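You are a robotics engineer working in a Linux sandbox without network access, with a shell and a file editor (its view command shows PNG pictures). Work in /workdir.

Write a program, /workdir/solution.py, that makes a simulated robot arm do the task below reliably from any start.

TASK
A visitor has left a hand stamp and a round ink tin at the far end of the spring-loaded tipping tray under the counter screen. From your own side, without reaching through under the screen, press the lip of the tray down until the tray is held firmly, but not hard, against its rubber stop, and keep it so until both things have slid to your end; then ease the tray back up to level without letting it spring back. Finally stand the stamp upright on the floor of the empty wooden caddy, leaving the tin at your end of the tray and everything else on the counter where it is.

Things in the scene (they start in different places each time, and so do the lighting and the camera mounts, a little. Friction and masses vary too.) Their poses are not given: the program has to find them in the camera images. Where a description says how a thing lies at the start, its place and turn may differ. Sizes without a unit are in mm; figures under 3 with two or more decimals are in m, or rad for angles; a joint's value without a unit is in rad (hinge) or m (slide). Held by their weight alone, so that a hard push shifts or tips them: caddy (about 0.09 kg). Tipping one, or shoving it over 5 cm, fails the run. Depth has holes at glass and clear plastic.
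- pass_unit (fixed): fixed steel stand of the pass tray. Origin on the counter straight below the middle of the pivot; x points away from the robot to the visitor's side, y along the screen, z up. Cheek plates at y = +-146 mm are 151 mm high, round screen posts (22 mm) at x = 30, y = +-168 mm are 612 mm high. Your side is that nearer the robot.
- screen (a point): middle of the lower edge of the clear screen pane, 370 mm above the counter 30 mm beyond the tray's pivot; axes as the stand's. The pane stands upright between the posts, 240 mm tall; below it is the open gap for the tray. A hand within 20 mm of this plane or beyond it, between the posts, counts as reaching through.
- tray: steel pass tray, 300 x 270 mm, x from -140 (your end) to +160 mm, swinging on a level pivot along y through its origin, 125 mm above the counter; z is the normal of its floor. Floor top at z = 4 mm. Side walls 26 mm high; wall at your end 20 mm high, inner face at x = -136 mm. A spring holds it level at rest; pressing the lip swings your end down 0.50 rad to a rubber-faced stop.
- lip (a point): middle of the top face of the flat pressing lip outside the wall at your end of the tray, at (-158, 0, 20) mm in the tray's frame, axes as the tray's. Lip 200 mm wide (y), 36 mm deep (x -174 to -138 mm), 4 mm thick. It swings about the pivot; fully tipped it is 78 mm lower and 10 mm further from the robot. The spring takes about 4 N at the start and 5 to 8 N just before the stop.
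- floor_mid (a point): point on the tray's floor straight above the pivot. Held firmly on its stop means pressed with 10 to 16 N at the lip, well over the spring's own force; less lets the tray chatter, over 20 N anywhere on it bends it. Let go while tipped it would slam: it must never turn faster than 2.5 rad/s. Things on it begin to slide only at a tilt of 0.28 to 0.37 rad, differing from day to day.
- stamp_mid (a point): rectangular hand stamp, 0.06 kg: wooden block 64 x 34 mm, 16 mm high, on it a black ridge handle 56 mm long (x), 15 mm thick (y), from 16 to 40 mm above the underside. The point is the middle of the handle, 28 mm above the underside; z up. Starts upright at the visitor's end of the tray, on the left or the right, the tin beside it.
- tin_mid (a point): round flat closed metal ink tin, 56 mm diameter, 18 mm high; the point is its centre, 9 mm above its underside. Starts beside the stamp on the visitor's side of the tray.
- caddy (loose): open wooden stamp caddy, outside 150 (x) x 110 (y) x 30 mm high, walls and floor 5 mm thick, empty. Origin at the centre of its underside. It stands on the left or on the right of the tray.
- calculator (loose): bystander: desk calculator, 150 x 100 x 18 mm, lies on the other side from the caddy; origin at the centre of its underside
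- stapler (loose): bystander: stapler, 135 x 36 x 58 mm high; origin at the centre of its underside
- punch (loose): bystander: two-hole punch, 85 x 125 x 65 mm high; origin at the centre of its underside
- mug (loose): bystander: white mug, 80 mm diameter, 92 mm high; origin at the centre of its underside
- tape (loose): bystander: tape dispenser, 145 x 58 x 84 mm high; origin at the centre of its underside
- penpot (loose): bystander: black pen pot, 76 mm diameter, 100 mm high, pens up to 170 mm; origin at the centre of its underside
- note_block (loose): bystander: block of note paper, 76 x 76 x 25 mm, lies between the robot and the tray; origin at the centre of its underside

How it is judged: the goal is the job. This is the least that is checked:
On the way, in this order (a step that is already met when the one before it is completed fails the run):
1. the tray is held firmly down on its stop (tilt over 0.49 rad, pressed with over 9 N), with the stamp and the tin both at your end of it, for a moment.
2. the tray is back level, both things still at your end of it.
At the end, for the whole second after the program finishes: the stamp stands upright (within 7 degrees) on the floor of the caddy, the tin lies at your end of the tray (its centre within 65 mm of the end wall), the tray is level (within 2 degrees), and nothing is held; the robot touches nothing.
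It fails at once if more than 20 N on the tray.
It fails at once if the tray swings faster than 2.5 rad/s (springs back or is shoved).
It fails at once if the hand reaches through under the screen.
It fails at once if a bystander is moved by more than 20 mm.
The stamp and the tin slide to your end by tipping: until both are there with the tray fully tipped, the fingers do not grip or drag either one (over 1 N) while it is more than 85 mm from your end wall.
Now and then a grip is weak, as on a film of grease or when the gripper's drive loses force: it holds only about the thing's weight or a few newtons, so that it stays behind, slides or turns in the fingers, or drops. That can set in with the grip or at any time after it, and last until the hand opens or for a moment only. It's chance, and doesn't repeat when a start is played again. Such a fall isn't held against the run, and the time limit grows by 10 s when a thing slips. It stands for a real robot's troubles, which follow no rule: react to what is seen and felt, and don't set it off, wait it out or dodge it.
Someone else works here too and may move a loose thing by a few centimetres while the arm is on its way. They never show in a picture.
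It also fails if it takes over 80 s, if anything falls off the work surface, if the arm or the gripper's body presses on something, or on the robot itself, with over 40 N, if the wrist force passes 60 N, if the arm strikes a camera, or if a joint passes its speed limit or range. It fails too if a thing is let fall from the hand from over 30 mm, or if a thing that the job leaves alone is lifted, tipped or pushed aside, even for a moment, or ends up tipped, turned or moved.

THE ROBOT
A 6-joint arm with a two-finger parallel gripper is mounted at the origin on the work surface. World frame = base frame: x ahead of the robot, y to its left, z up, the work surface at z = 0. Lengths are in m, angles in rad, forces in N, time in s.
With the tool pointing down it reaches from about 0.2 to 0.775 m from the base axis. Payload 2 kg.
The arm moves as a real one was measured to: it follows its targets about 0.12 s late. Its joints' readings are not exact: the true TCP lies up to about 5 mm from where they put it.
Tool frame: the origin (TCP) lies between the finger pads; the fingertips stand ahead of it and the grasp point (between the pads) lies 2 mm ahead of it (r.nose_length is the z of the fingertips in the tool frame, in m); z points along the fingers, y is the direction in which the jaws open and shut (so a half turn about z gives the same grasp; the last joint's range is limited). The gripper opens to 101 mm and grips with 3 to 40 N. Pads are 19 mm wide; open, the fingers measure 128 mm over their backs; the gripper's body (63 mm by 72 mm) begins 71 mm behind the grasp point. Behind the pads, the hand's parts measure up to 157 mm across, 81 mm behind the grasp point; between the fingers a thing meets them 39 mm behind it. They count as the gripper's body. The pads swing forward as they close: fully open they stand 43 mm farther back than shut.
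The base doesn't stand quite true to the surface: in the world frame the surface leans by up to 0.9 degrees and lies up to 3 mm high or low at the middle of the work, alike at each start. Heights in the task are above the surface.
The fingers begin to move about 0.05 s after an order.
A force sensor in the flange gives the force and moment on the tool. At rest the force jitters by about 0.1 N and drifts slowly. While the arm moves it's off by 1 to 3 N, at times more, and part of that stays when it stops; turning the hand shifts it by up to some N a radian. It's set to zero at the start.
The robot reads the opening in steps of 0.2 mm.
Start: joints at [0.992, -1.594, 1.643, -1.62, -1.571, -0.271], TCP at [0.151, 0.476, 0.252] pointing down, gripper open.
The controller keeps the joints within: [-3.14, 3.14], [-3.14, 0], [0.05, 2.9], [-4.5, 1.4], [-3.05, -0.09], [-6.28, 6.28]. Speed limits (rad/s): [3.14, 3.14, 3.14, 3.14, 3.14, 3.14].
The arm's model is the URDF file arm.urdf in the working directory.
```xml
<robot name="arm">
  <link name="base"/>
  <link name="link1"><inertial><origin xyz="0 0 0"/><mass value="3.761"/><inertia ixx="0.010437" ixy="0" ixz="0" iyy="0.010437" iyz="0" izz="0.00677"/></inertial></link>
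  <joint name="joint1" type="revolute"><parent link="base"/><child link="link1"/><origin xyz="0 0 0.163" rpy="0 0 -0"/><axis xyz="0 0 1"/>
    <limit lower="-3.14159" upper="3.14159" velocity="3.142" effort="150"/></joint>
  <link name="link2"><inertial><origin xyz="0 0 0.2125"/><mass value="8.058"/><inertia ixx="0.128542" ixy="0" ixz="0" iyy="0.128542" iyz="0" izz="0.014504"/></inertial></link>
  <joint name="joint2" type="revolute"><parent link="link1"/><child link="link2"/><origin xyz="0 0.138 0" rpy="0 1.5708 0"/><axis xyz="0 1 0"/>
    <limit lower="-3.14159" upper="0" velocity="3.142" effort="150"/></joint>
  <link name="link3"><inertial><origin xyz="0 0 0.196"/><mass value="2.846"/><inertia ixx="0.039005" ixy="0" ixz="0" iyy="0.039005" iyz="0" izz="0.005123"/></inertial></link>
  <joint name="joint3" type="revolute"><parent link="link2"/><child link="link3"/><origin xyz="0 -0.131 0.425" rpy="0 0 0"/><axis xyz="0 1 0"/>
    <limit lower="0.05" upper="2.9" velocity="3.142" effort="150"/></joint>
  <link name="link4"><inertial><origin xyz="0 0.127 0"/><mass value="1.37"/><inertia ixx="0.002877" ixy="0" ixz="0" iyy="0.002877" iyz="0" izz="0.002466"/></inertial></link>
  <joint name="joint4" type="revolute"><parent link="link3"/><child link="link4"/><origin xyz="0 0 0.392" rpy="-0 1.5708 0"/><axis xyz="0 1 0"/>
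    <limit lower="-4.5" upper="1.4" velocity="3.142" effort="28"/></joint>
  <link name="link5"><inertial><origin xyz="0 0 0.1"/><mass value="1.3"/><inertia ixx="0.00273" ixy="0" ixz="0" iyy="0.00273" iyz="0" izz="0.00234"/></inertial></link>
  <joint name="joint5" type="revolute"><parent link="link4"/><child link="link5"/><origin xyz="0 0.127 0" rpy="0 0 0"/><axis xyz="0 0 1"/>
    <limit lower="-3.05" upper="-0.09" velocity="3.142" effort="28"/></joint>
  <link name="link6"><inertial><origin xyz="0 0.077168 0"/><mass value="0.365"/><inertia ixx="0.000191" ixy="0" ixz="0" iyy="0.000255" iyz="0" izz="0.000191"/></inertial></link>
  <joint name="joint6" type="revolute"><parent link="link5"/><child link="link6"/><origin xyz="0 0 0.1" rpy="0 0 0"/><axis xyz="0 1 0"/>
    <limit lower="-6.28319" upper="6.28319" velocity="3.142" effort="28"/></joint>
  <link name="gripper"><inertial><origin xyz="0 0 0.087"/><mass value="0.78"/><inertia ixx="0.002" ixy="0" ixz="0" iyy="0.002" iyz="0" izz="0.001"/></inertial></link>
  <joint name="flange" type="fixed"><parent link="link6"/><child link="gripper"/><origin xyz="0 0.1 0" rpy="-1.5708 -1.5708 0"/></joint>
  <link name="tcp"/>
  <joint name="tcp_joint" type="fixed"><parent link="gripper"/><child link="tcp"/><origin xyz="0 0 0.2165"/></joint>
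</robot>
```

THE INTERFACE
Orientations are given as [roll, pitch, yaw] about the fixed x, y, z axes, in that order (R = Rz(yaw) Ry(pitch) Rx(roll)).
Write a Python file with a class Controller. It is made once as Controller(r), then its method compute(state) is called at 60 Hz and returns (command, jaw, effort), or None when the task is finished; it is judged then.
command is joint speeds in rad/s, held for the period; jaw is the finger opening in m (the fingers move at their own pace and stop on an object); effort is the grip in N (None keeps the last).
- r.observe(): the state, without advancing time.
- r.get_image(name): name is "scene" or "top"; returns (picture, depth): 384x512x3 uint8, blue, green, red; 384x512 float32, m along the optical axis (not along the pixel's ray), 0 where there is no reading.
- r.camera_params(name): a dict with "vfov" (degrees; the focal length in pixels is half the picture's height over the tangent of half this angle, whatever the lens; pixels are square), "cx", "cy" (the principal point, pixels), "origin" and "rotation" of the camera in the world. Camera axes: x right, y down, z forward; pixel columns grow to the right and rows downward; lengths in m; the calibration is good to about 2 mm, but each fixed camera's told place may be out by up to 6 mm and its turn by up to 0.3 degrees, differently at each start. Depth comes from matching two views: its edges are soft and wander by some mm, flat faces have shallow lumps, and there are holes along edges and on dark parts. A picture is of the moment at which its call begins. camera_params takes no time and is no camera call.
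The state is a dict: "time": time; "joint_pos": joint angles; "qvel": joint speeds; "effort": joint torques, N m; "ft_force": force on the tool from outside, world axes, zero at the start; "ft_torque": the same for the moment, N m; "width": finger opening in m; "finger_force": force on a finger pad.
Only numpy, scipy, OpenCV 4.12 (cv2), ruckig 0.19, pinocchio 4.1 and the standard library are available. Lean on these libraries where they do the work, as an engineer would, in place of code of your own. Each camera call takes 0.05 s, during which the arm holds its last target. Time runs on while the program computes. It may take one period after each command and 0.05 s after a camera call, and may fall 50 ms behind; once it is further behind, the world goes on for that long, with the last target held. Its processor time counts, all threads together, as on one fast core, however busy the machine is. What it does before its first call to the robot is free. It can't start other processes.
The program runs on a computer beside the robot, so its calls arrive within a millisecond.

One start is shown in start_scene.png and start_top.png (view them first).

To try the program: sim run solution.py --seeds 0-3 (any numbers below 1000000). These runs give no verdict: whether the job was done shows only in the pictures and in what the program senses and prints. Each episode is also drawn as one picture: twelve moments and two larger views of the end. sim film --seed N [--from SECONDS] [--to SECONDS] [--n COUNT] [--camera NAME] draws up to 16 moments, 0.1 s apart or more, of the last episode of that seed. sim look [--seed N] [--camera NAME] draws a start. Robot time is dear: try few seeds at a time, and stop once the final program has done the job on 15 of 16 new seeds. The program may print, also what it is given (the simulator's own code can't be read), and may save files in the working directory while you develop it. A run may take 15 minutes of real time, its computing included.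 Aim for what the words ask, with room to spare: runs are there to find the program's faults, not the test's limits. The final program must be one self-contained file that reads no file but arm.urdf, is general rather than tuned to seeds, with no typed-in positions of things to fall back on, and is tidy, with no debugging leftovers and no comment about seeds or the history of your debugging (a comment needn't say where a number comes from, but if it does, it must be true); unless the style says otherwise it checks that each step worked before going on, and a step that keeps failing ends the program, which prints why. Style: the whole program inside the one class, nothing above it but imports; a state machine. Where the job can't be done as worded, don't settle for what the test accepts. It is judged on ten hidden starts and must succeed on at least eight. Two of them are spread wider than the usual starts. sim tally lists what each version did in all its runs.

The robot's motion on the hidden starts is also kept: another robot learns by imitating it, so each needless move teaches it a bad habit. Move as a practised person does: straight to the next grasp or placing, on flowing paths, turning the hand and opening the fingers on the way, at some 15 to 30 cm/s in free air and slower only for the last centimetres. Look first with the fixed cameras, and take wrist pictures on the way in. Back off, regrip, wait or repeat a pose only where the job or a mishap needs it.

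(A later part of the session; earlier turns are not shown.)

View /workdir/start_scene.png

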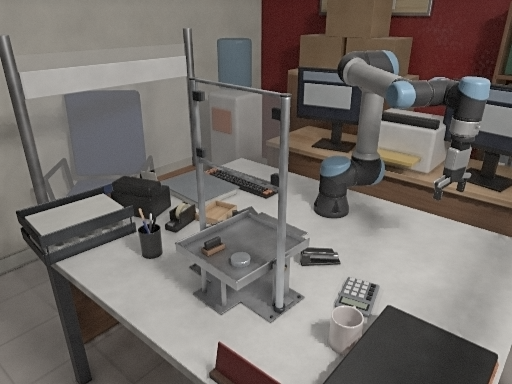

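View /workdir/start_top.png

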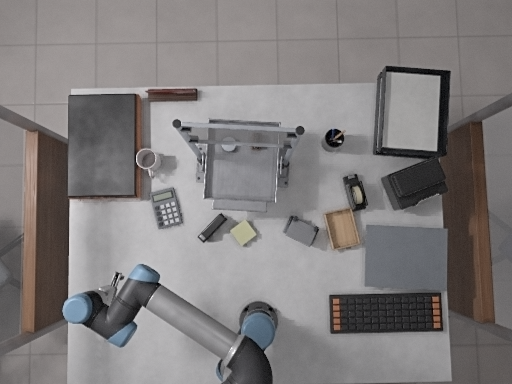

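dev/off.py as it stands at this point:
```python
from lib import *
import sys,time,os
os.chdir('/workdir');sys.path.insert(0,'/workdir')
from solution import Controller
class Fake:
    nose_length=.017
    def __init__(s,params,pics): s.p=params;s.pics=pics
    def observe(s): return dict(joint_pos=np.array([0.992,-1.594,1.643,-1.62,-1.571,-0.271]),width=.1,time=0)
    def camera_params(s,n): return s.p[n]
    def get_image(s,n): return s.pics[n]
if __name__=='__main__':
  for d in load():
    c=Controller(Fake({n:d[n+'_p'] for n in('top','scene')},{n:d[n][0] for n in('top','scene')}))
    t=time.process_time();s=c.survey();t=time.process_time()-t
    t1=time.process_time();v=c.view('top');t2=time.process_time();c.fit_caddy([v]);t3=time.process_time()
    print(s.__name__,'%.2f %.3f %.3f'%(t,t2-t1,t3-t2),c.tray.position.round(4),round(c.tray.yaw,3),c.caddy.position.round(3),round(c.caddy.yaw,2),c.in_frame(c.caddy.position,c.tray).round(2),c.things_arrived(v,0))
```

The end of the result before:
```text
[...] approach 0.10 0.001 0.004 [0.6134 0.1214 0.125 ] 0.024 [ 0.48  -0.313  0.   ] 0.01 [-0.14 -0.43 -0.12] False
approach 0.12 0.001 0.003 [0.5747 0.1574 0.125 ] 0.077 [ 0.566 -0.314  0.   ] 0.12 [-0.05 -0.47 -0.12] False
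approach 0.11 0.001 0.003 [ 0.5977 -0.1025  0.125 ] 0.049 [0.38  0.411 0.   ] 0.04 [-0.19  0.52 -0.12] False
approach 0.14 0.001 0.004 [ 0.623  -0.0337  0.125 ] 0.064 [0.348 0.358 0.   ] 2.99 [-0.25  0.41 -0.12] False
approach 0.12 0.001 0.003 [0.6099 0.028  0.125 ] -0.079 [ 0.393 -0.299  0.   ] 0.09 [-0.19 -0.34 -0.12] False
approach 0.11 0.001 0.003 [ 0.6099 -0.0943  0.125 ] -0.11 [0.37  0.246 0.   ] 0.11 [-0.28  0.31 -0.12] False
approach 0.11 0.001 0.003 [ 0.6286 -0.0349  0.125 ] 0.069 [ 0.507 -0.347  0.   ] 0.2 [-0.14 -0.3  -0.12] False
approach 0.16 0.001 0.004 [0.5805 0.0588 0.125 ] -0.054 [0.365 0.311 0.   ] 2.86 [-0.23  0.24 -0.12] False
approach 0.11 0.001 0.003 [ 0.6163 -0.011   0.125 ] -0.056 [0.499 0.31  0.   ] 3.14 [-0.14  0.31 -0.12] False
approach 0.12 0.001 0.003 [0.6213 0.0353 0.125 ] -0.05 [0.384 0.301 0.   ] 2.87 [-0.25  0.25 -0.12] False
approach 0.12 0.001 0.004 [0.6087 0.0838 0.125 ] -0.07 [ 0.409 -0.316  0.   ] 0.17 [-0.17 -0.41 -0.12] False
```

```bash
cd /workdir; cat > dev/run.sh <<'E'
#!/bin/bash
cd /workdir; cat solution.py dev/hook.py $2 > dev/trial.py; sim run dev/trial.py --seeds $1
E
chmod +x dev/run.sh; dev/run.sh 0-3
```

```text
seed 0: ran (9.75 s, 0.12 s of it while the program computed)
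  peaks (forces smoothed over 0.04 s; joint_speed as a share of its limit): {'wrist_N': 13.15, 'joint_speed': 0.28}
  printed:
       caddy True [519. 265.] 0.01
    0.00 approach 
    2.75 touch 
    3.27 tip dz -0.4
    6.13 hold 
    7.10 ease tilt 0.515 peak 13.1 hold 12.6..13.1 wrist 13.3
    8.28 check_level 
    Traceback (most recent call last):
      File "/workdir/dev/trial.py", line 712, in compute
        try: out=super().compute(st)
                 ~~~~~~~~~~~~~~~^^^^
      File "/workdir/dev/trial.py", line 74, in compute
        while (following := self.state()) is not None:
                            ~~~~~~~~~~^^
      File "/workdir/dev/trial.py", line 171, in check_level
        self.stamp = self.fit_stamp([top], self.stamp_seen, self.PIVOT_HEIGHT + self.TRAY_FLOOR)
                     ~~~~~~~~~~~~~~^^^^^^^^^^^^^^^^^^^^^^^^^^^^^^^^^^^^^^^^^^^^^^^^^^^^^^^^^^^^^
      File "/workdir/dev/trial.py", line 709, in fit_stamp
        print('   stamp',o and {k:(np.round(x,3).tolist()) for k,x in vars(o).items()}, o and np.round(s.in_frame(o.position,s.tray)*1e3)); return o
                                   ~~~~~~~~^^^^^
    numpy._core._exceptions._UFuncOutputCastingError: Cannot cast ufunc 'multiply' output from dtype('float64') to dtype('bool') with casting rule 'same_kind'
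    
    key 591_-45
seed 1: ran (9.01 s, 0.14 s of it while the program computed)
  peaks (forces smoothed over 0.04 s; joint_speed as a share of its limit): {'wrist_N': 13.04, 'joint_speed': 0.25}
  printed:
       caddy True [ 502. -287.] 2.98
    0.00 approach 
    2.56 touch 
    2.84 tip dz 6.6
    5.41 hold 
    6.38 ease tilt 0.506 peak 13.1 hold 12.5..13.1 wrist 13.2
    7.54 check_level 
    Traceback (most recent call last):
      File "/workdir/dev/trial.py", line 712, in compute
        try: out=super().compute(st)
                 ~~~~~~~~~~~~~~~^^^^
      File "/workdir/dev/trial.py", line 74, in compute
        while (following := self.state()) is not None:
                            ~~~~~~~~~~^^
      File "/workdir/dev/trial.py", line 171, in check_level
        self.stamp = self.fit_stamp([top], self.stamp_seen, self.PIVOT_HEIGHT + self.TRAY_FLOOR)
                     ~~~~~~~~~~~~~~^^^^^^^^^^^^^^^^^^^^^^^^^^^^^^^^^^^^^^^^^^^^^^^^^^^^^^^^^^^^^
      File "/workdir/dev/trial.py", line 709, in fit_stamp
        print('   stamp',o and {k:(np.round(x,3).tolist()) for k,x in vars(o).items()}, o and np.round(s.in_frame(o.position,s.tray)*1e3)); return o
                                   ~~~~~~~~^^^^^
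    numpy._core._exceptions._UFuncOutputCastingError: Cannot cast ufunc 'multiply' output from dtype('float64') to dtype('bool') with casting rule 'same_kind'
    
    key 617_81
seed 2: ran (8.72 s, 0.14 s of it while the program computed)
  peaks (forces smoothed over 0.04 s; joint_speed as a share of its limit): {'wrist_N': 12.87, 'joint_speed': 0.24}
  printed:
       caddy True [338. 426.] 2.91
    0.00 approach 
    2.62 touch 
    3.12 tip dz 0.1
    5.44 hold 
    6.11 ease tilt 0.501 peak 12.9 hold 12.6..12.9 wrist 13.2
    Traceback (most recent call last):
      File "/workdir/dev/trial.py", line 712, in compute
        try: out=super().compute(st)
                 ~~~~~~~~~~~~~~~^^^^
      File "/workdir/dev/trial.py", line 74, in compute
        while (following := self.state()) is not None:
                            ~~~~~~~~~~^^
      File "/workdir/dev/trial.py", line 171, in check_level
        self.stamp = self.fit_stamp([top], self.stamp_seen, self.PIVOT_HEIGHT + self.TRAY_FLOOR)
                     ~~~~~~~~~~~~~~^^^^^^^^^^^^^^^^^^^^^^^^^^^^^^^^^^^^^^^^^^^^^^^^^^^^^^^^^^^^^
      File "/workdir/dev/trial.py", line 709, in fit_stamp
        print('   stamp',o and {k:(np.round(x,3).tolist()) for k,x in vars(o).items()}, o and np.round(s.in_frame(o.position,s.tray)*1e3)); return o
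                                   ~~~~~~~~^^^^^
    numpy._core._exceptions._UFuncOutputCastingError: Cannot cast ufunc 'multiply' output from dtype('float64') to dtype('bool') with casting rule 'same_kind'
    
    7.28 check_level 
    key 634_63
seed 3: ran (8.91 s, 0.14 s of it while the program computed)
  peaks (forces smoothed over 0.04 s; joint_speed as a share of its limit): {'wrist_N': 13.07, 'joint_speed': 0.24}
  printed:
       caddy True [ 448. -293.] 3.11
    0.00 approach 
    2.61 touch 
    3.09 tip dz 0.6
    5.61 hold 
    6.28 ease tilt 0.508 peak 13.1 hold 12.7..13.1 wrist 12.6
    Traceback (most recent call last):
      File "/workdir/dev/trial.py", line 712, in compute
        try: out=super().compute(st)
                 ~~~~~~~~~~~~~~~^^^^
      File "/workdir/dev/trial.py", line 74, in compute
        while (following := self.state()) is not None:
                            ~~~~~~~~~~^^
      File "/workdir/dev/trial.py", line 171, in check_level
        self.stamp = self.fit_stamp([top], self.stamp_seen, self.PIVOT_HEIGHT + self.TRAY_FLOOR)
                     ~~~~~~~~~~~~~~^^^^^^^^^^^^^^^^^^^^^^^^^^^^^^^^^^^^^^^^^^^^^^^^^^^^^^^^^^^^^
      File "/workdir/dev/trial.py", line 709, in fit_stamp
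        print('   stamp',o and {k:(np.round(x,3).tolist()) for k,x in vars(o).items()}, o and np.round(s.in_frame(o.position,s.tray)*1e3)); return o
                                   ~~~~~~~~^^^^^
    numpy._core._exceptions._UFuncOutputCastingError: Cannot cast ufunc 'multiply' output from dtype('float64') to dtype('bool') with casting rule 'same_kind'
    
    7.46 check_level 
    key 606_25
seed 0 drawn, picture: /workdir/pics/film_22_0.png
seed 1 drawn, picture: /workdir/pics/film_22_1.png
seed 2 drawn, picture: /workdir/pics/film_22_2.png
seed 3 drawn, picture: /workdir/pics/film_22_3.png
4 run
```

```bash
cd /workdir; sed -i 's/np.round(x,3).tolist()/np.round(np.array(x,float),3).tolist()/' dev/hook.py; dev/run.sh 4-7
```

```text
seed 4: ran (14.92 s, 0.15 s of it while the program computed)
  peaks (forces smoothed over 0.04 s; joint_speed as a share of its limit): {'wrist_N': 13.06, 'joint_speed': 0.24}
  printed:
       caddy True [ 567. -316.] 0.12
    0.00 approach 
    2.27 touch 
    2.68 tip dz 2.6
    5.50 hold 
    6.17 ease tilt 0.522 peak 13.1 hold 12.8..13.1 wrist 12.9
    7.37 check_level 
       stamp {'position': [0.477, 0.093, 0.149], 'yaw': 0.159, 'upright': 1.0, 'score': 289.565} [-102.  -58.   24.]
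    7.38 reach 
       caddy True [ 567. -316.] 0.12
    8.45 grip 
    8.83 carry w 14.3 ff 15.4
       caddy True [ 564. -314.] 0.19
    11.20 lower 
    11.82 set_down 
    12.37 release dz 0.5
    12.55 withdraw 
       caddy True [ 564. -314.] 0.19
       stamp {'position': [0.563, -0.311, 0.025], 'yaw': 0.214, 'upright': 1.0, 'score': 429.019} [ -47. -466. -100.]
       stamp {'position': [0.563, -0.311, 0.025], 'yaw': 0.212, 'upright': 1.0, 'score': 413.232} [ -47. -466. -100.]
    Done: the stamp stands in the caddy and the tin lies at this end of the tray.
    13.42 finished 
    key 574_158
seed 5: ran (14.43 s, 0.15 s of it while the program computed)
  peaks (forces smoothed over 0.04 s; joint_speed as a share of its limit): {'wrist_N': 13.68, 'joint_speed': 0.24}
  printed:
       caddy True [403. 270.] 0.03
    0.00 approach 
    2.50 touch 
    3.05 tip dz -1.4
    5.58 hold 
    6.25 ease tilt 0.509 peak 13.2 hold 12.9..13.2 wrist 12.6
       stamp {'position': [0.516, 0.052, 0.149], 'yaw': 0.009, 'upright': 1.0, 'score': 328.432} [-105.  -40.   24.]
    7.43 reach 
       caddy True [404. 273.] 0.0
    8.43 grip 
    8.82 carry w 14.3 ff 15.5
       caddy True [404. 273.] 0.0
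    10.58 lower 
    11.25 set_down 
    11.88 release dz -0.6
    12.07 withdraw 
       caddy True [406. 272.] 0.07
       stamp {'position': [0.405, 0.271, 0.025], 'yaw': 0.029, 'upright': 1.0, 'score': 689.175} [-231.  170. -100.]
       stamp {'position': [0.405, 0.271, 0.025], 'yaw': 0.029, 'upright': 1.0, 'score': 681.902} [-231.  170. -100.]
    Done: the stamp stands in the caddy and the tin lies at this end of the tray.
    12.93 finished 
    key 623_84
seed 6: ran (15.4 s, 0.15 s of it while the program computed)
  peaks (forces smoothed over 0.04 s; joint_speed as a share of its limit): {'wrist_N': 13.07, 'joint_speed': 0.33}
  printed:
       caddy True [380. 411.] 0.09
    0.00 approach 
    3.03 touch 
    3.55 tip dz -0.4
    5.85 hold 
    6.52 ease tilt 0.501 peak 12.8 hold 12.6..12.8 wrist 12.8
       stamp {'position': [0.486, -0.043, 0.149], 'yaw': -0.032, 'upright': 1.0, 'score': 249.741} [-109.   65.   24.]
    7.68 reach 
       caddy True [380. 411.] 0.09
    8.75 grip 
    9.13 carry w 14.3 ff 15.8
       caddy True [379. 416.] 0.07
    11.68 lower 
    12.37 set_down 
    12.85 release dz 1.5
    13.03 withdraw 
       caddy True [379. 411.] 0.12
       stamp {'position': [0.382, 0.413, 0.025], 'yaw': 0.062, 'upright': 1.0, 'score': 520.862} [-192.  525. -100.]
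       stamp {'position': [0.382, 0.413, 0.025], 'yaw': 0.066, 'upright': 1.0, 'score': 510.928} [-192.  525. -100.]
    Done: the stamp stands in the caddy and the tin lies at this end of the tray.
    13.90 finished 
    key 597_-102
seed 7: ran (15.47 s, 0.15 s of it while the program computed)
  peaks (forces smoothed over 0.04 s; joint_speed as a share of its limit): {'wrist_N': 16.21, 'joint_speed': 0.23}
  printed:
       caddy True [ 478. -315.] 0.02
    0.00 approach 
    2.42 touch 
    2.80 tip dz 3.6
    5.85 hold 
    6.82 ease tilt 0.521 peak 13.0 hold 12.3..13.0 wrist 13.3
       stamp {'position': [0.508, 0.065, 0.149], 'yaw': -0.056, 'upright': 1.0, 'score': 341.947} [-107.  -54.   24.]
    8.02 reach 
       caddy True [ 479. -313.] 0.0
    9.05 grip 
    9.43 carry w 14.3 ff 16.2
       caddy True [ 479. -313.] 0.0
    11.67 lower 
    12.32 set_down 
    12.92 release dz -0.2
    13.10 withdraw 
       caddy True [ 479. -313.] 0.0
       stamp {'position': [0.482, -0.309, 0.025], 'yaw': 0.034, 'upright': 1.0, 'score': 380.239} [-141. -427. -100.]
       stamp {'position': [0.482, -0.309, 0.025], 'yaw': 0.03, 'upright': 1.0, 'score': 368.548} [-141. -427. -100.]
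    Done: the stamp stands in the caddy and the tin lies at this end of the tray.
    13.97 finished 
    key 613_121
seed 4 drawn, picture: /workdir/pics/film_26_4.png
seed 5 drawn, picture: /workdir/pics/film_26_5.png
seed 6 drawn, picture: /workdir/pics/film_26_6.png
seed 7 drawn, picture: /workdir/pics/film_26_7.png
4 run
```

```bash
cd /workdir/dev; cat > show.py <<'E'
from off import *
import itertools
def draw(c,n,im,o):
    cam=c.cameras[n];im=cv2.resize(im,None,fx=4,fy=4,interpolation=cv2.INTER_CUBIC)
    R=getattr(o,'rotation',None)
    if R is None:R=Ro.from_euler('z',o.yaw).as_matrix()
    pr=lambda p:((lambda l:cam.centre+cam.focal*l[:2]/l[2])(cam.rotation.T@(p-cam.origin))+.5)*4-.5
    for b in c.STAMP:
        for p in itertools.product(b[:2],b[2:4],b[4:]):
            cv2.circle(im,tuple(pr(o.position+R@p).round().astype(int).tolist()),1,(0,255,0),-1)
    u,v=pr(o.position).astype(int);im=np.pad(im,((200,200),(200,200),(0,0)))
    return im[v+40:v+360,u+40:u+360]
if __name__=='__main__':
  rows=[]
  for k in sys.argv[1:]:
    e=pickle.load(open('data/r_%s.pkl'%k,'rb'));P=e['pics']
    c=Controller(Fake(e['params'],{p[2]:p[3] for p in P[:2]}));c.survey()
    T=[];last={}
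    for i,nv,o in e['fits']:
        if o is not None and (i not in last or o.score>last[i][1].score): last[i]=(nv,o)
    for i,(nv,o) in last.items():
        for p in P[i-nv:i]:T.append(draw(c,p[2],p[3][0],o))
    from types import SimpleNamespace as S
    for p in P:
        if p[1] in('grip','lower'):
            l=min(e['log'],key=lambda l:abs(l[0]-p[0]));T.append(draw(c,p[2],p[3][0],S(position=l[3]-[0,0,.003],yaw=0)))
    T=T+[T[0]*0]*(-len(T)%6);rows+=[np.hstack(T[i:i+6]) for i in range(0,len(T),6)]
  cv2.imwrite('pics/a.png',np.vstack(rows))
E
python show.py 574_158 623_84 597_-102 613_121
```

View /workdir/pics/a.png

View /workdir/pics/film_26_4.png

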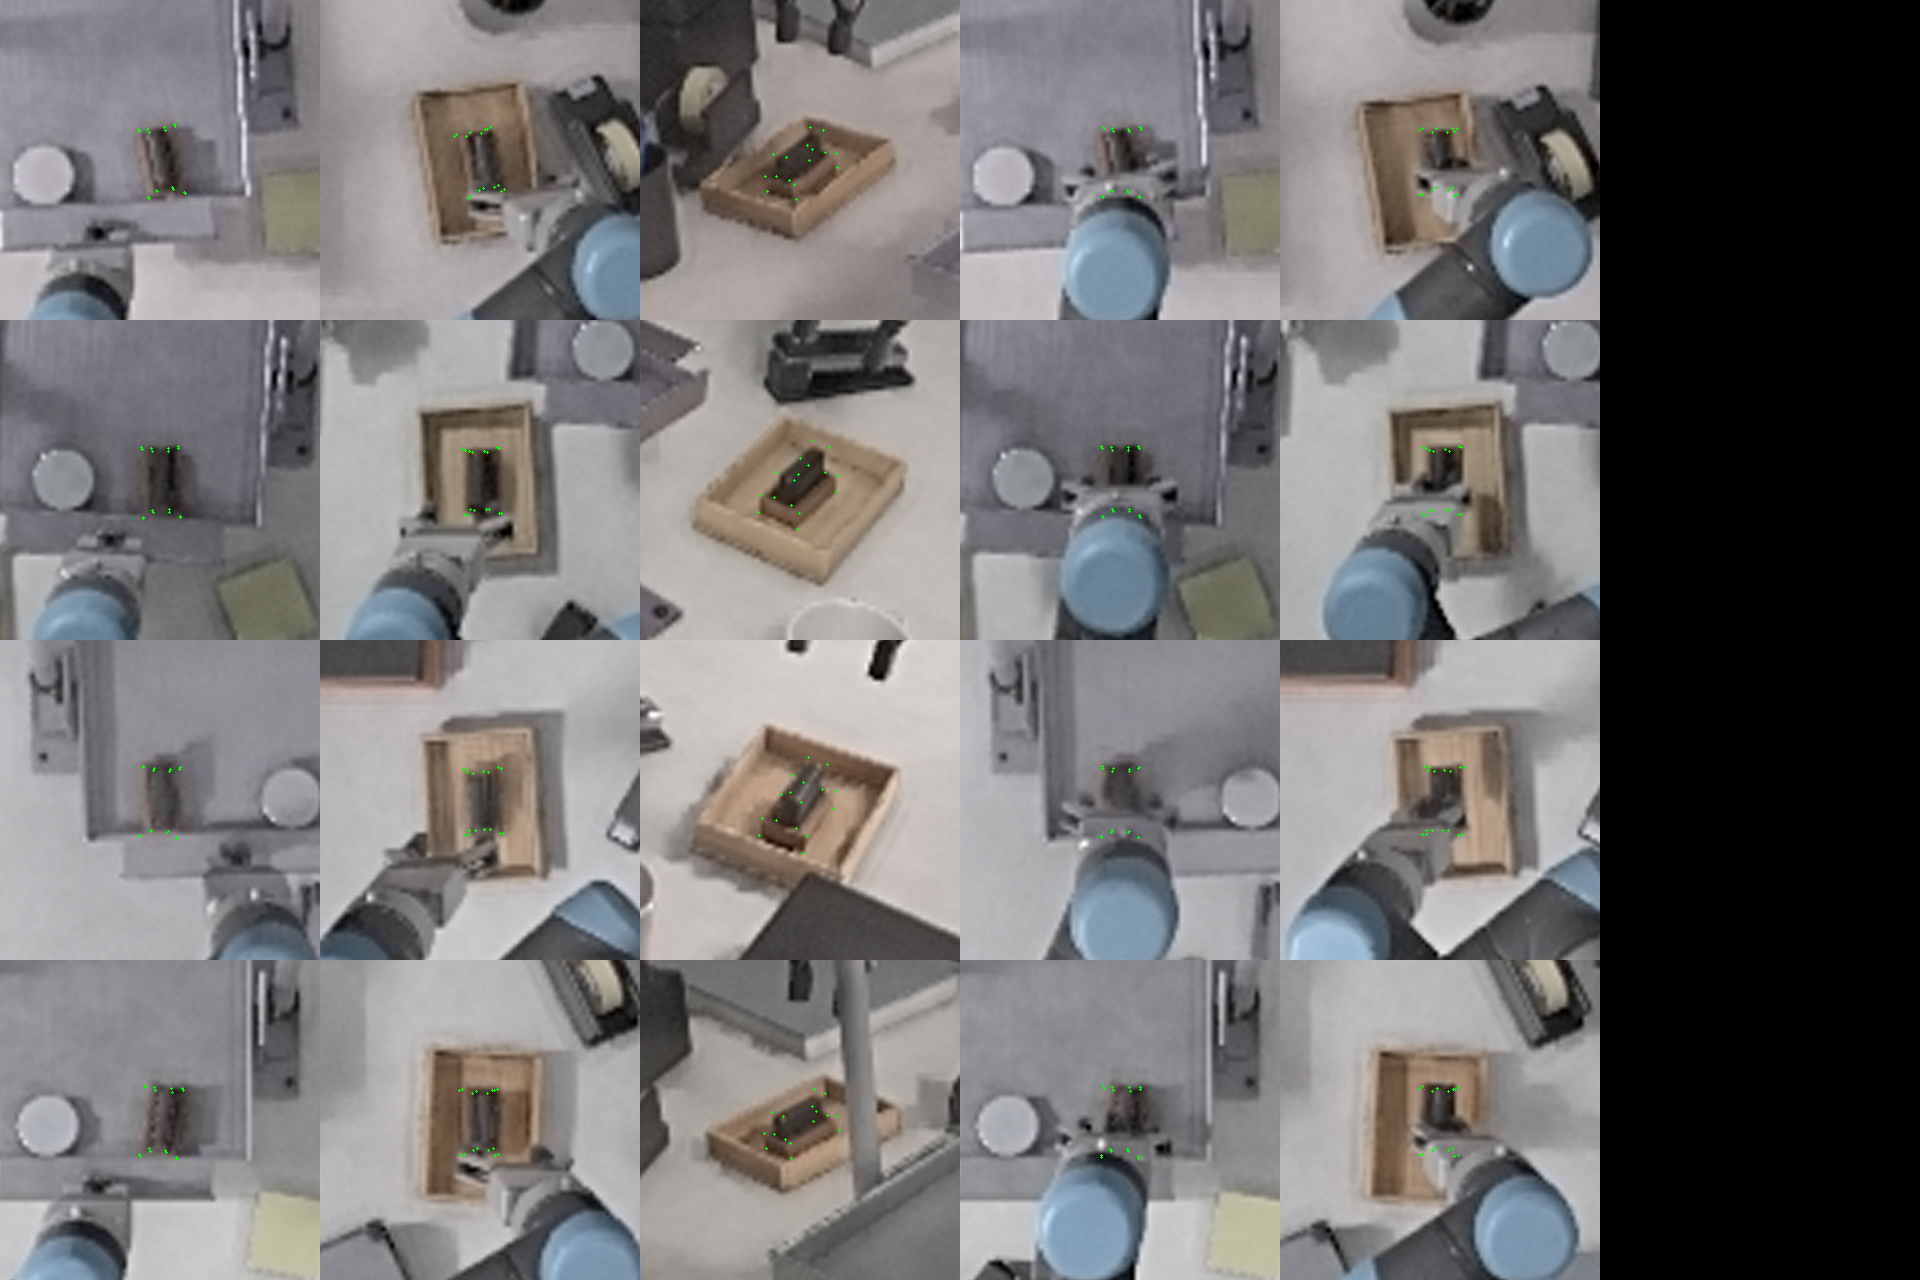

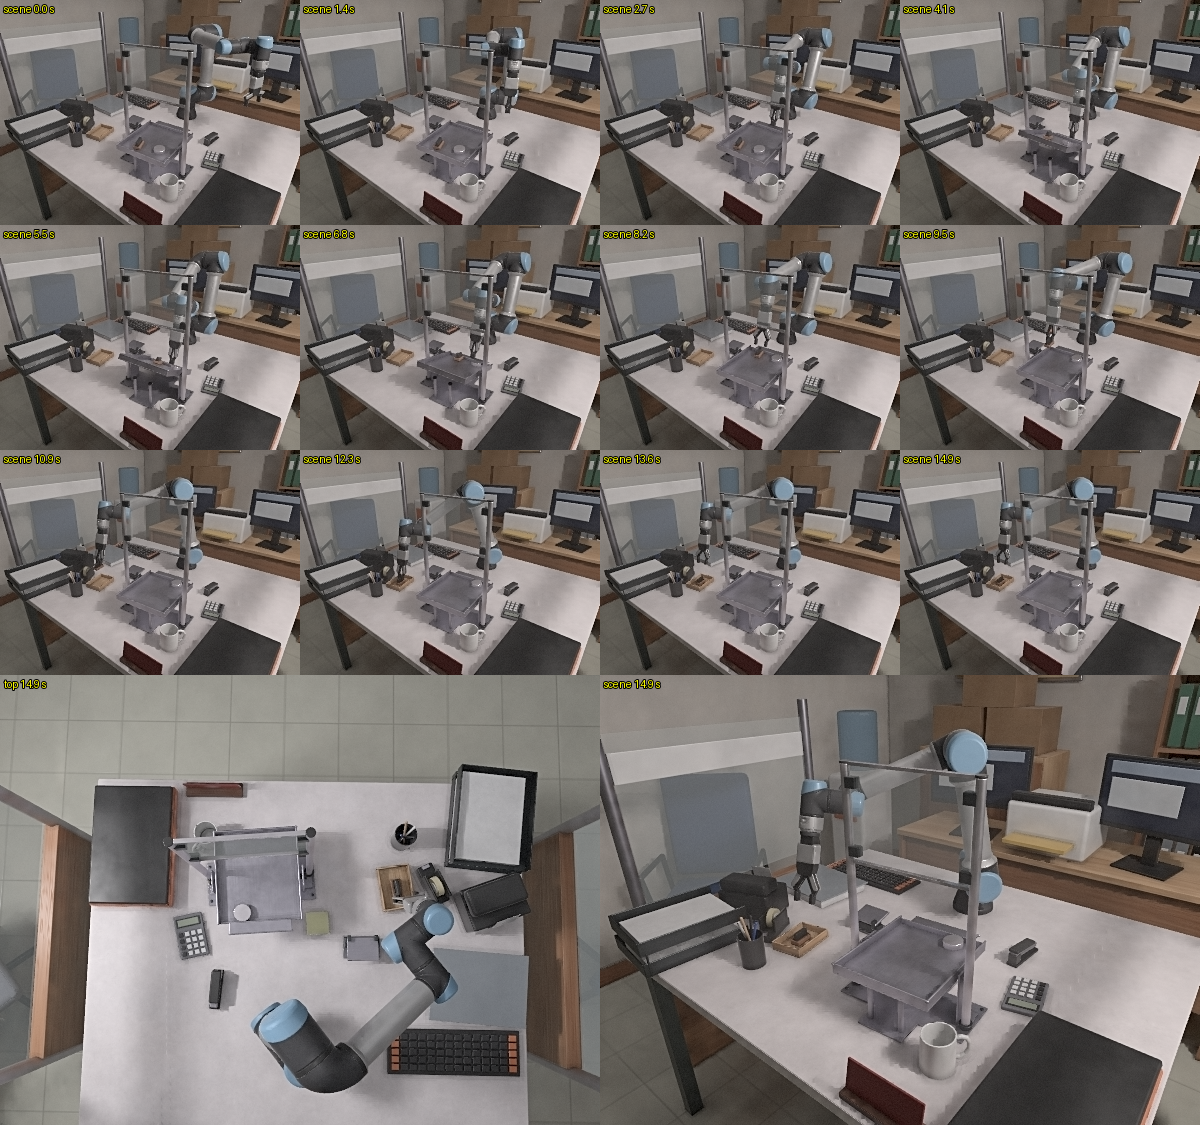

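```bash
cd /workdir; dev/run.sh 8-15 | grep -v -E "drawn|approach|touch $|check_level|withdraw|set_down|printed| hold $"
```

```text
seed 8: ran (14.97 s, 0.17 s of it while the program computed)
  peaks (forces smoothed over 0.04 s; joint_speed as a share of its limit): {'wrist_N': 16.13, 'joint_speed': 0.34}; upsets: ['caddy was moved 16 mm at 10.6 s']
       caddy True [349. 356.] 2.98
    3.23 tip dz 5.1
    6.27 ease tilt 0.504 peak 13.0 hold 12.7..13.0 wrist 13.4
       stamp {'position': [0.515, 0.02, 0.149], 'yaw': 0.166, 'upright': 1.0, 'score': 309.804} [-104.   61.   24.]
    7.43 reach 
       caddy True [349. 356.] 2.98
    8.50 grip 
    8.88 carry w 14.3 ff 15.3
       caddy True [355. 369.] 2.99
    11.10 lower 
    12.42 release dz 0.8
       caddy True [355. 369.] 2.99
       stamp {'position': [0.357, 0.366, 0.025], 'yaw': -0.12, 'upright': 1.0, 'score': 551.757} [-238.  417. -100.]
       stamp {'position': [0.357, 0.366, 0.025], 'yaw': 3.016, 'upright': 1.0, 'score': 538.442} [-238.  417. -100.]
    Done: the stamp stands in the caddy and the tin lies at this end of the tray.
    13.47 finished 
    key 622_-33
seed 9: ran (14.48 s, 0.15 s of it while the program computed)
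  peaks (forces smoothed over 0.04 s; joint_speed as a share of its limit): {'wrist_N': 18.84, 'joint_speed': 0.28}; upsets: ['caddy was moved 22 mm at 10.0 s']
       caddy True [ 394. -302.] 0.1
    2.97 tip dz 4.6
    5.93 ease tilt 0.502 peak 13.0 hold 12.7..13.0 wrist 13.4
       stamp {'position': [0.498, -0.017, 0.149], 'yaw': -0.018, 'upright': 1.0, 'score': 309.98} [-108.  -54.   24.]
    7.10 reach 
       caddy True [ 394. -302.] 0.1
    8.13 grip 
    8.52 carry w 14.3 ff 15.5
       caddy True [ 372. -310.] 0.17
    10.48 lower 
    11.93 release dz -0.2
       caddy True [ 372. -310.] 0.17
       stamp {'position': [0.374, -0.305, 0.025], 'yaw': 0.189, 'upright': 1.0, 'score': 326.475} [-208. -351. -100.]
       stamp {'position': [0.372, -0.305, 0.025], 'yaw': 0.279, 'upright': 1.0, 'score': 338.142} [-211. -351. -100.]
    Done: the stamp stands in the caddy and the tin lies at this end of the tray.
    12.98 finished 
    key 609_28
seed 10: ran (14.53 s, 0.15 s of it while the program computed)
  peaks (forces smoothed over 0.04 s; joint_speed as a share of its limit): {'wrist_N': 14.43, 'joint_speed': 0.28}
       caddy True [ 507. -346.] 0.28
    3.10 tip dz 8.7
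    6.33 ease tilt 0.509 peak 12.9 hold 12.6..12.9 wrist 13.3
       stamp {'position': [0.528, -0.091, 0.149], 'yaw': 0.093, 'upright': 1.0, 'score': 320.068} [-103.  -50.   24.]
    7.52 reach 
       caddy True [ 507. -346.] 0.28
    8.55 grip 
    8.93 carry w 14.3 ff 15.3
       caddy True [ 507. -346.] 0.28
    10.73 lower 
    11.98 release dz 0.3
       caddy True [ 507. -346.] 0.28
       stamp {'position': [0.502, -0.34, 0.025], 'yaw': 0.214, 'upright': 1.0, 'score': 170.691} [-144. -296. -100.]
       stamp None None
    Done: the stamp stands in the caddy and the tin lies at this end of the tray.
    13.03 finished 
    key 627_-34
seed 11: ran (15.5 s, 0.1 s of it while the program computed)
  peaks (forces smoothed over 0.04 s; joint_speed as a share of its limit): {'wrist_N': 13.29, 'joint_speed': 0.28}
       caddy True [371. 245.] 0.1
    3.32 tip dz 2.6
    7.02 ease tilt 0.528 peak 12.7 hold 12.5..12.7 wrist 13.2
       stamp {'position': [0.513, -0.023, 0.149], 'yaw': 2.953, 'upright': 1.0, 'score': 314.371} [-104.   59.   24.]
    8.23 reach 
       caddy True [371. 245.] 0.1
    9.30 grip 
    9.68 carry w 14.3 ff 15.5
       caddy True [371. 245.] 0.1
    11.65 lower 
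    12.95 release dz -0.6
       caddy True [371. 245.] 0.1
       stamp {'position': [0.369, 0.242, 0.025], 'yaw': 0.163, 'upright': 1.0, 'score': 589.752} [-277.  307. -100.]
       stamp {'position': [0.369, 0.242, 0.025], 'yaw': 0.177, 'upright': 1.0, 'score': 577.497} [-277.  307. -100.]
    Done: the stamp stands in the caddy and the tin lies at this end of the tray.
    14.00 finished 
    key 609_-93
seed 12: ran (14.21 s, 0.14 s of it while the program computed)
  peaks (forces smoothed over 0.04 s; joint_speed as a share of its limit): {'wrist_N': 13.19, 'joint_speed': 0.45}
       caddy True [365. 311.] 2.86
    2.84 tip dz 4.1
    5.92 ease tilt 0.505 peak 13.0 hold 12.5..13.0 wrist 13.1
       stamp {'position': [0.474, 0.025, 0.149], 'yaw': 0.201, 'upright': 1.0, 'score': 336.403} [-105.  -39.   24.]
    7.09 reach 
       caddy True [365. 311.] 2.86
    8.09 grip 
    8.47 carry w 14.3 ff 15.4
       caddy True [365. 311.] 2.86
    10.44 lower 
    11.66 release dz 0.1
       caddy True [365. 311.] 2.86
       stamp {'position': [0.369, 0.313, 0.025], 'yaw': 2.872, 'upright': 1.0, 'score': 587.226} [-224.  243. -100.]
       stamp {'position': [0.369, 0.313, 0.025], 'yaw': 2.882, 'upright': 1.0, 'score': 590.78} [-224.  243. -100.]
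    Done: the stamp stands in the caddy and the tin lies at this end of the tray.
    12.71 finished 
    key 580_58
seed 13: ran (15.77 s, 0.12 s of it while the program computed)
  peaks (forces smoothed over 0.04 s; joint_speed as a share of its limit): {'wrist_N': 14.73, 'joint_speed': 0.26}; upsets: ['caddy was moved 32 mm at 10.7 s']
       caddy True [499. 310.] 0.01
    3.31 tip dz -2.4
    6.92 ease tilt 0.509 peak 13.2 hold 12.6..13.2 wrist 13.2
       stamp {'position': [0.513, -0.056, 0.149], 'yaw': 2.867, 'upright': 1.0, 'score': 355.572} [-100.  -50.   24.]
    8.11 reach 
       caddy True [499. 310.] 0.01
    9.16 grip 
    9.54 carry w 14.3 ff 15.5
       caddy True [481. 283.] -0.06
    11.72 lower 
    13.22 release dz 0.1
       caddy True [483. 283.] 0.03
       stamp {'position': [0.481, 0.285, 0.025], 'yaw': -0.028, 'upright': 1.0, 'score': 537.75} [-150.  288. -100.]
       stamp {'position': [0.481, 0.285, 0.025], 'yaw': -0.008, 'upright': 1.0, 'score': 541.993} [-150.  288. -100.]
    Done: the stamp stands in the caddy and the tin lies at this end of the tray.
    14.28 finished 
    key 616_-10
seed 14: ran (14.4 s, 0.15 s of it while the program computed)
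  peaks (forces smoothed over 0.04 s; joint_speed as a share of its limit): {'wrist_N': 14.56, 'joint_speed': 0.33}
       caddy True [384. 300.] 2.86
    2.97 tip dz 5.1
    6.22 ease tilt 0.512 peak 13.2 hold 12.9..13.2 wrist 13.0
       stamp {'position': [0.517, 0.083, 0.149], 'yaw': -0.014, 'upright': 1.0, 'score': 347.29} [-107.   44.   24.]
    7.40 reach 
       caddy True [384. 300.] 2.86
    8.42 grip 
    8.80 carry w 14.3 ff 15.9
       caddy True [384. 300.] 2.86
    10.58 lower 
    11.85 release dz -0.9
       caddy True [387. 301.] 2.85
       stamp {'position': [0.386, 0.304, 0.025], 'yaw': 2.902, 'upright': 1.0, 'score': 447.55} [-248.  258. -100.]
       stamp {'position': [0.386, 0.304, 0.025], 'yaw': 2.899, 'upright': 1.0, 'score': 427.293} [-249.  258. -100.]
    Done: the stamp stands in the caddy and the tin lies at this end of the tray.
    12.90 finished 
    key 621_34
seed 15: ran (14.79 s, 0.16 s of it while the program computed)
  peaks (forces smoothed over 0.04 s; joint_speed as a share of its limit): {'wrist_N': 16.36, 'joint_speed': 0.33}
       caddy True [ 410. -315.] 0.15
    2.74 tip dz 7.6
    6.21 ease tilt 0.519 peak 13.0 hold 12.8..13.0 wrist 13.2
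       stamp {'position': [0.496, 0.04, 0.149], 'yaw': 2.998, 'upright': 1.0, 'score': 226.819} [-110.  -51.   24.]
    7.41 reach 
       caddy True [ 410. -315.] 0.15
    8.43 grip 
    8.81 carry w 14.3 ff 15.6
       caddy True [ 408. -320.] 0.18
    10.99 lower 
    12.24 release dz 0.1
       caddy True [ 408. -320.] 0.18
       stamp {'position': [0.414, -0.314, 0.025], 'yaw': 0.18, 'upright': 1.0, 'score': 168.319} [-168. -410. -100.]
       stamp None None
    Done: the stamp stands in the caddy and the tin lies at this end of the tray.
    13.29 finished 
    key 609_83
8 run
```

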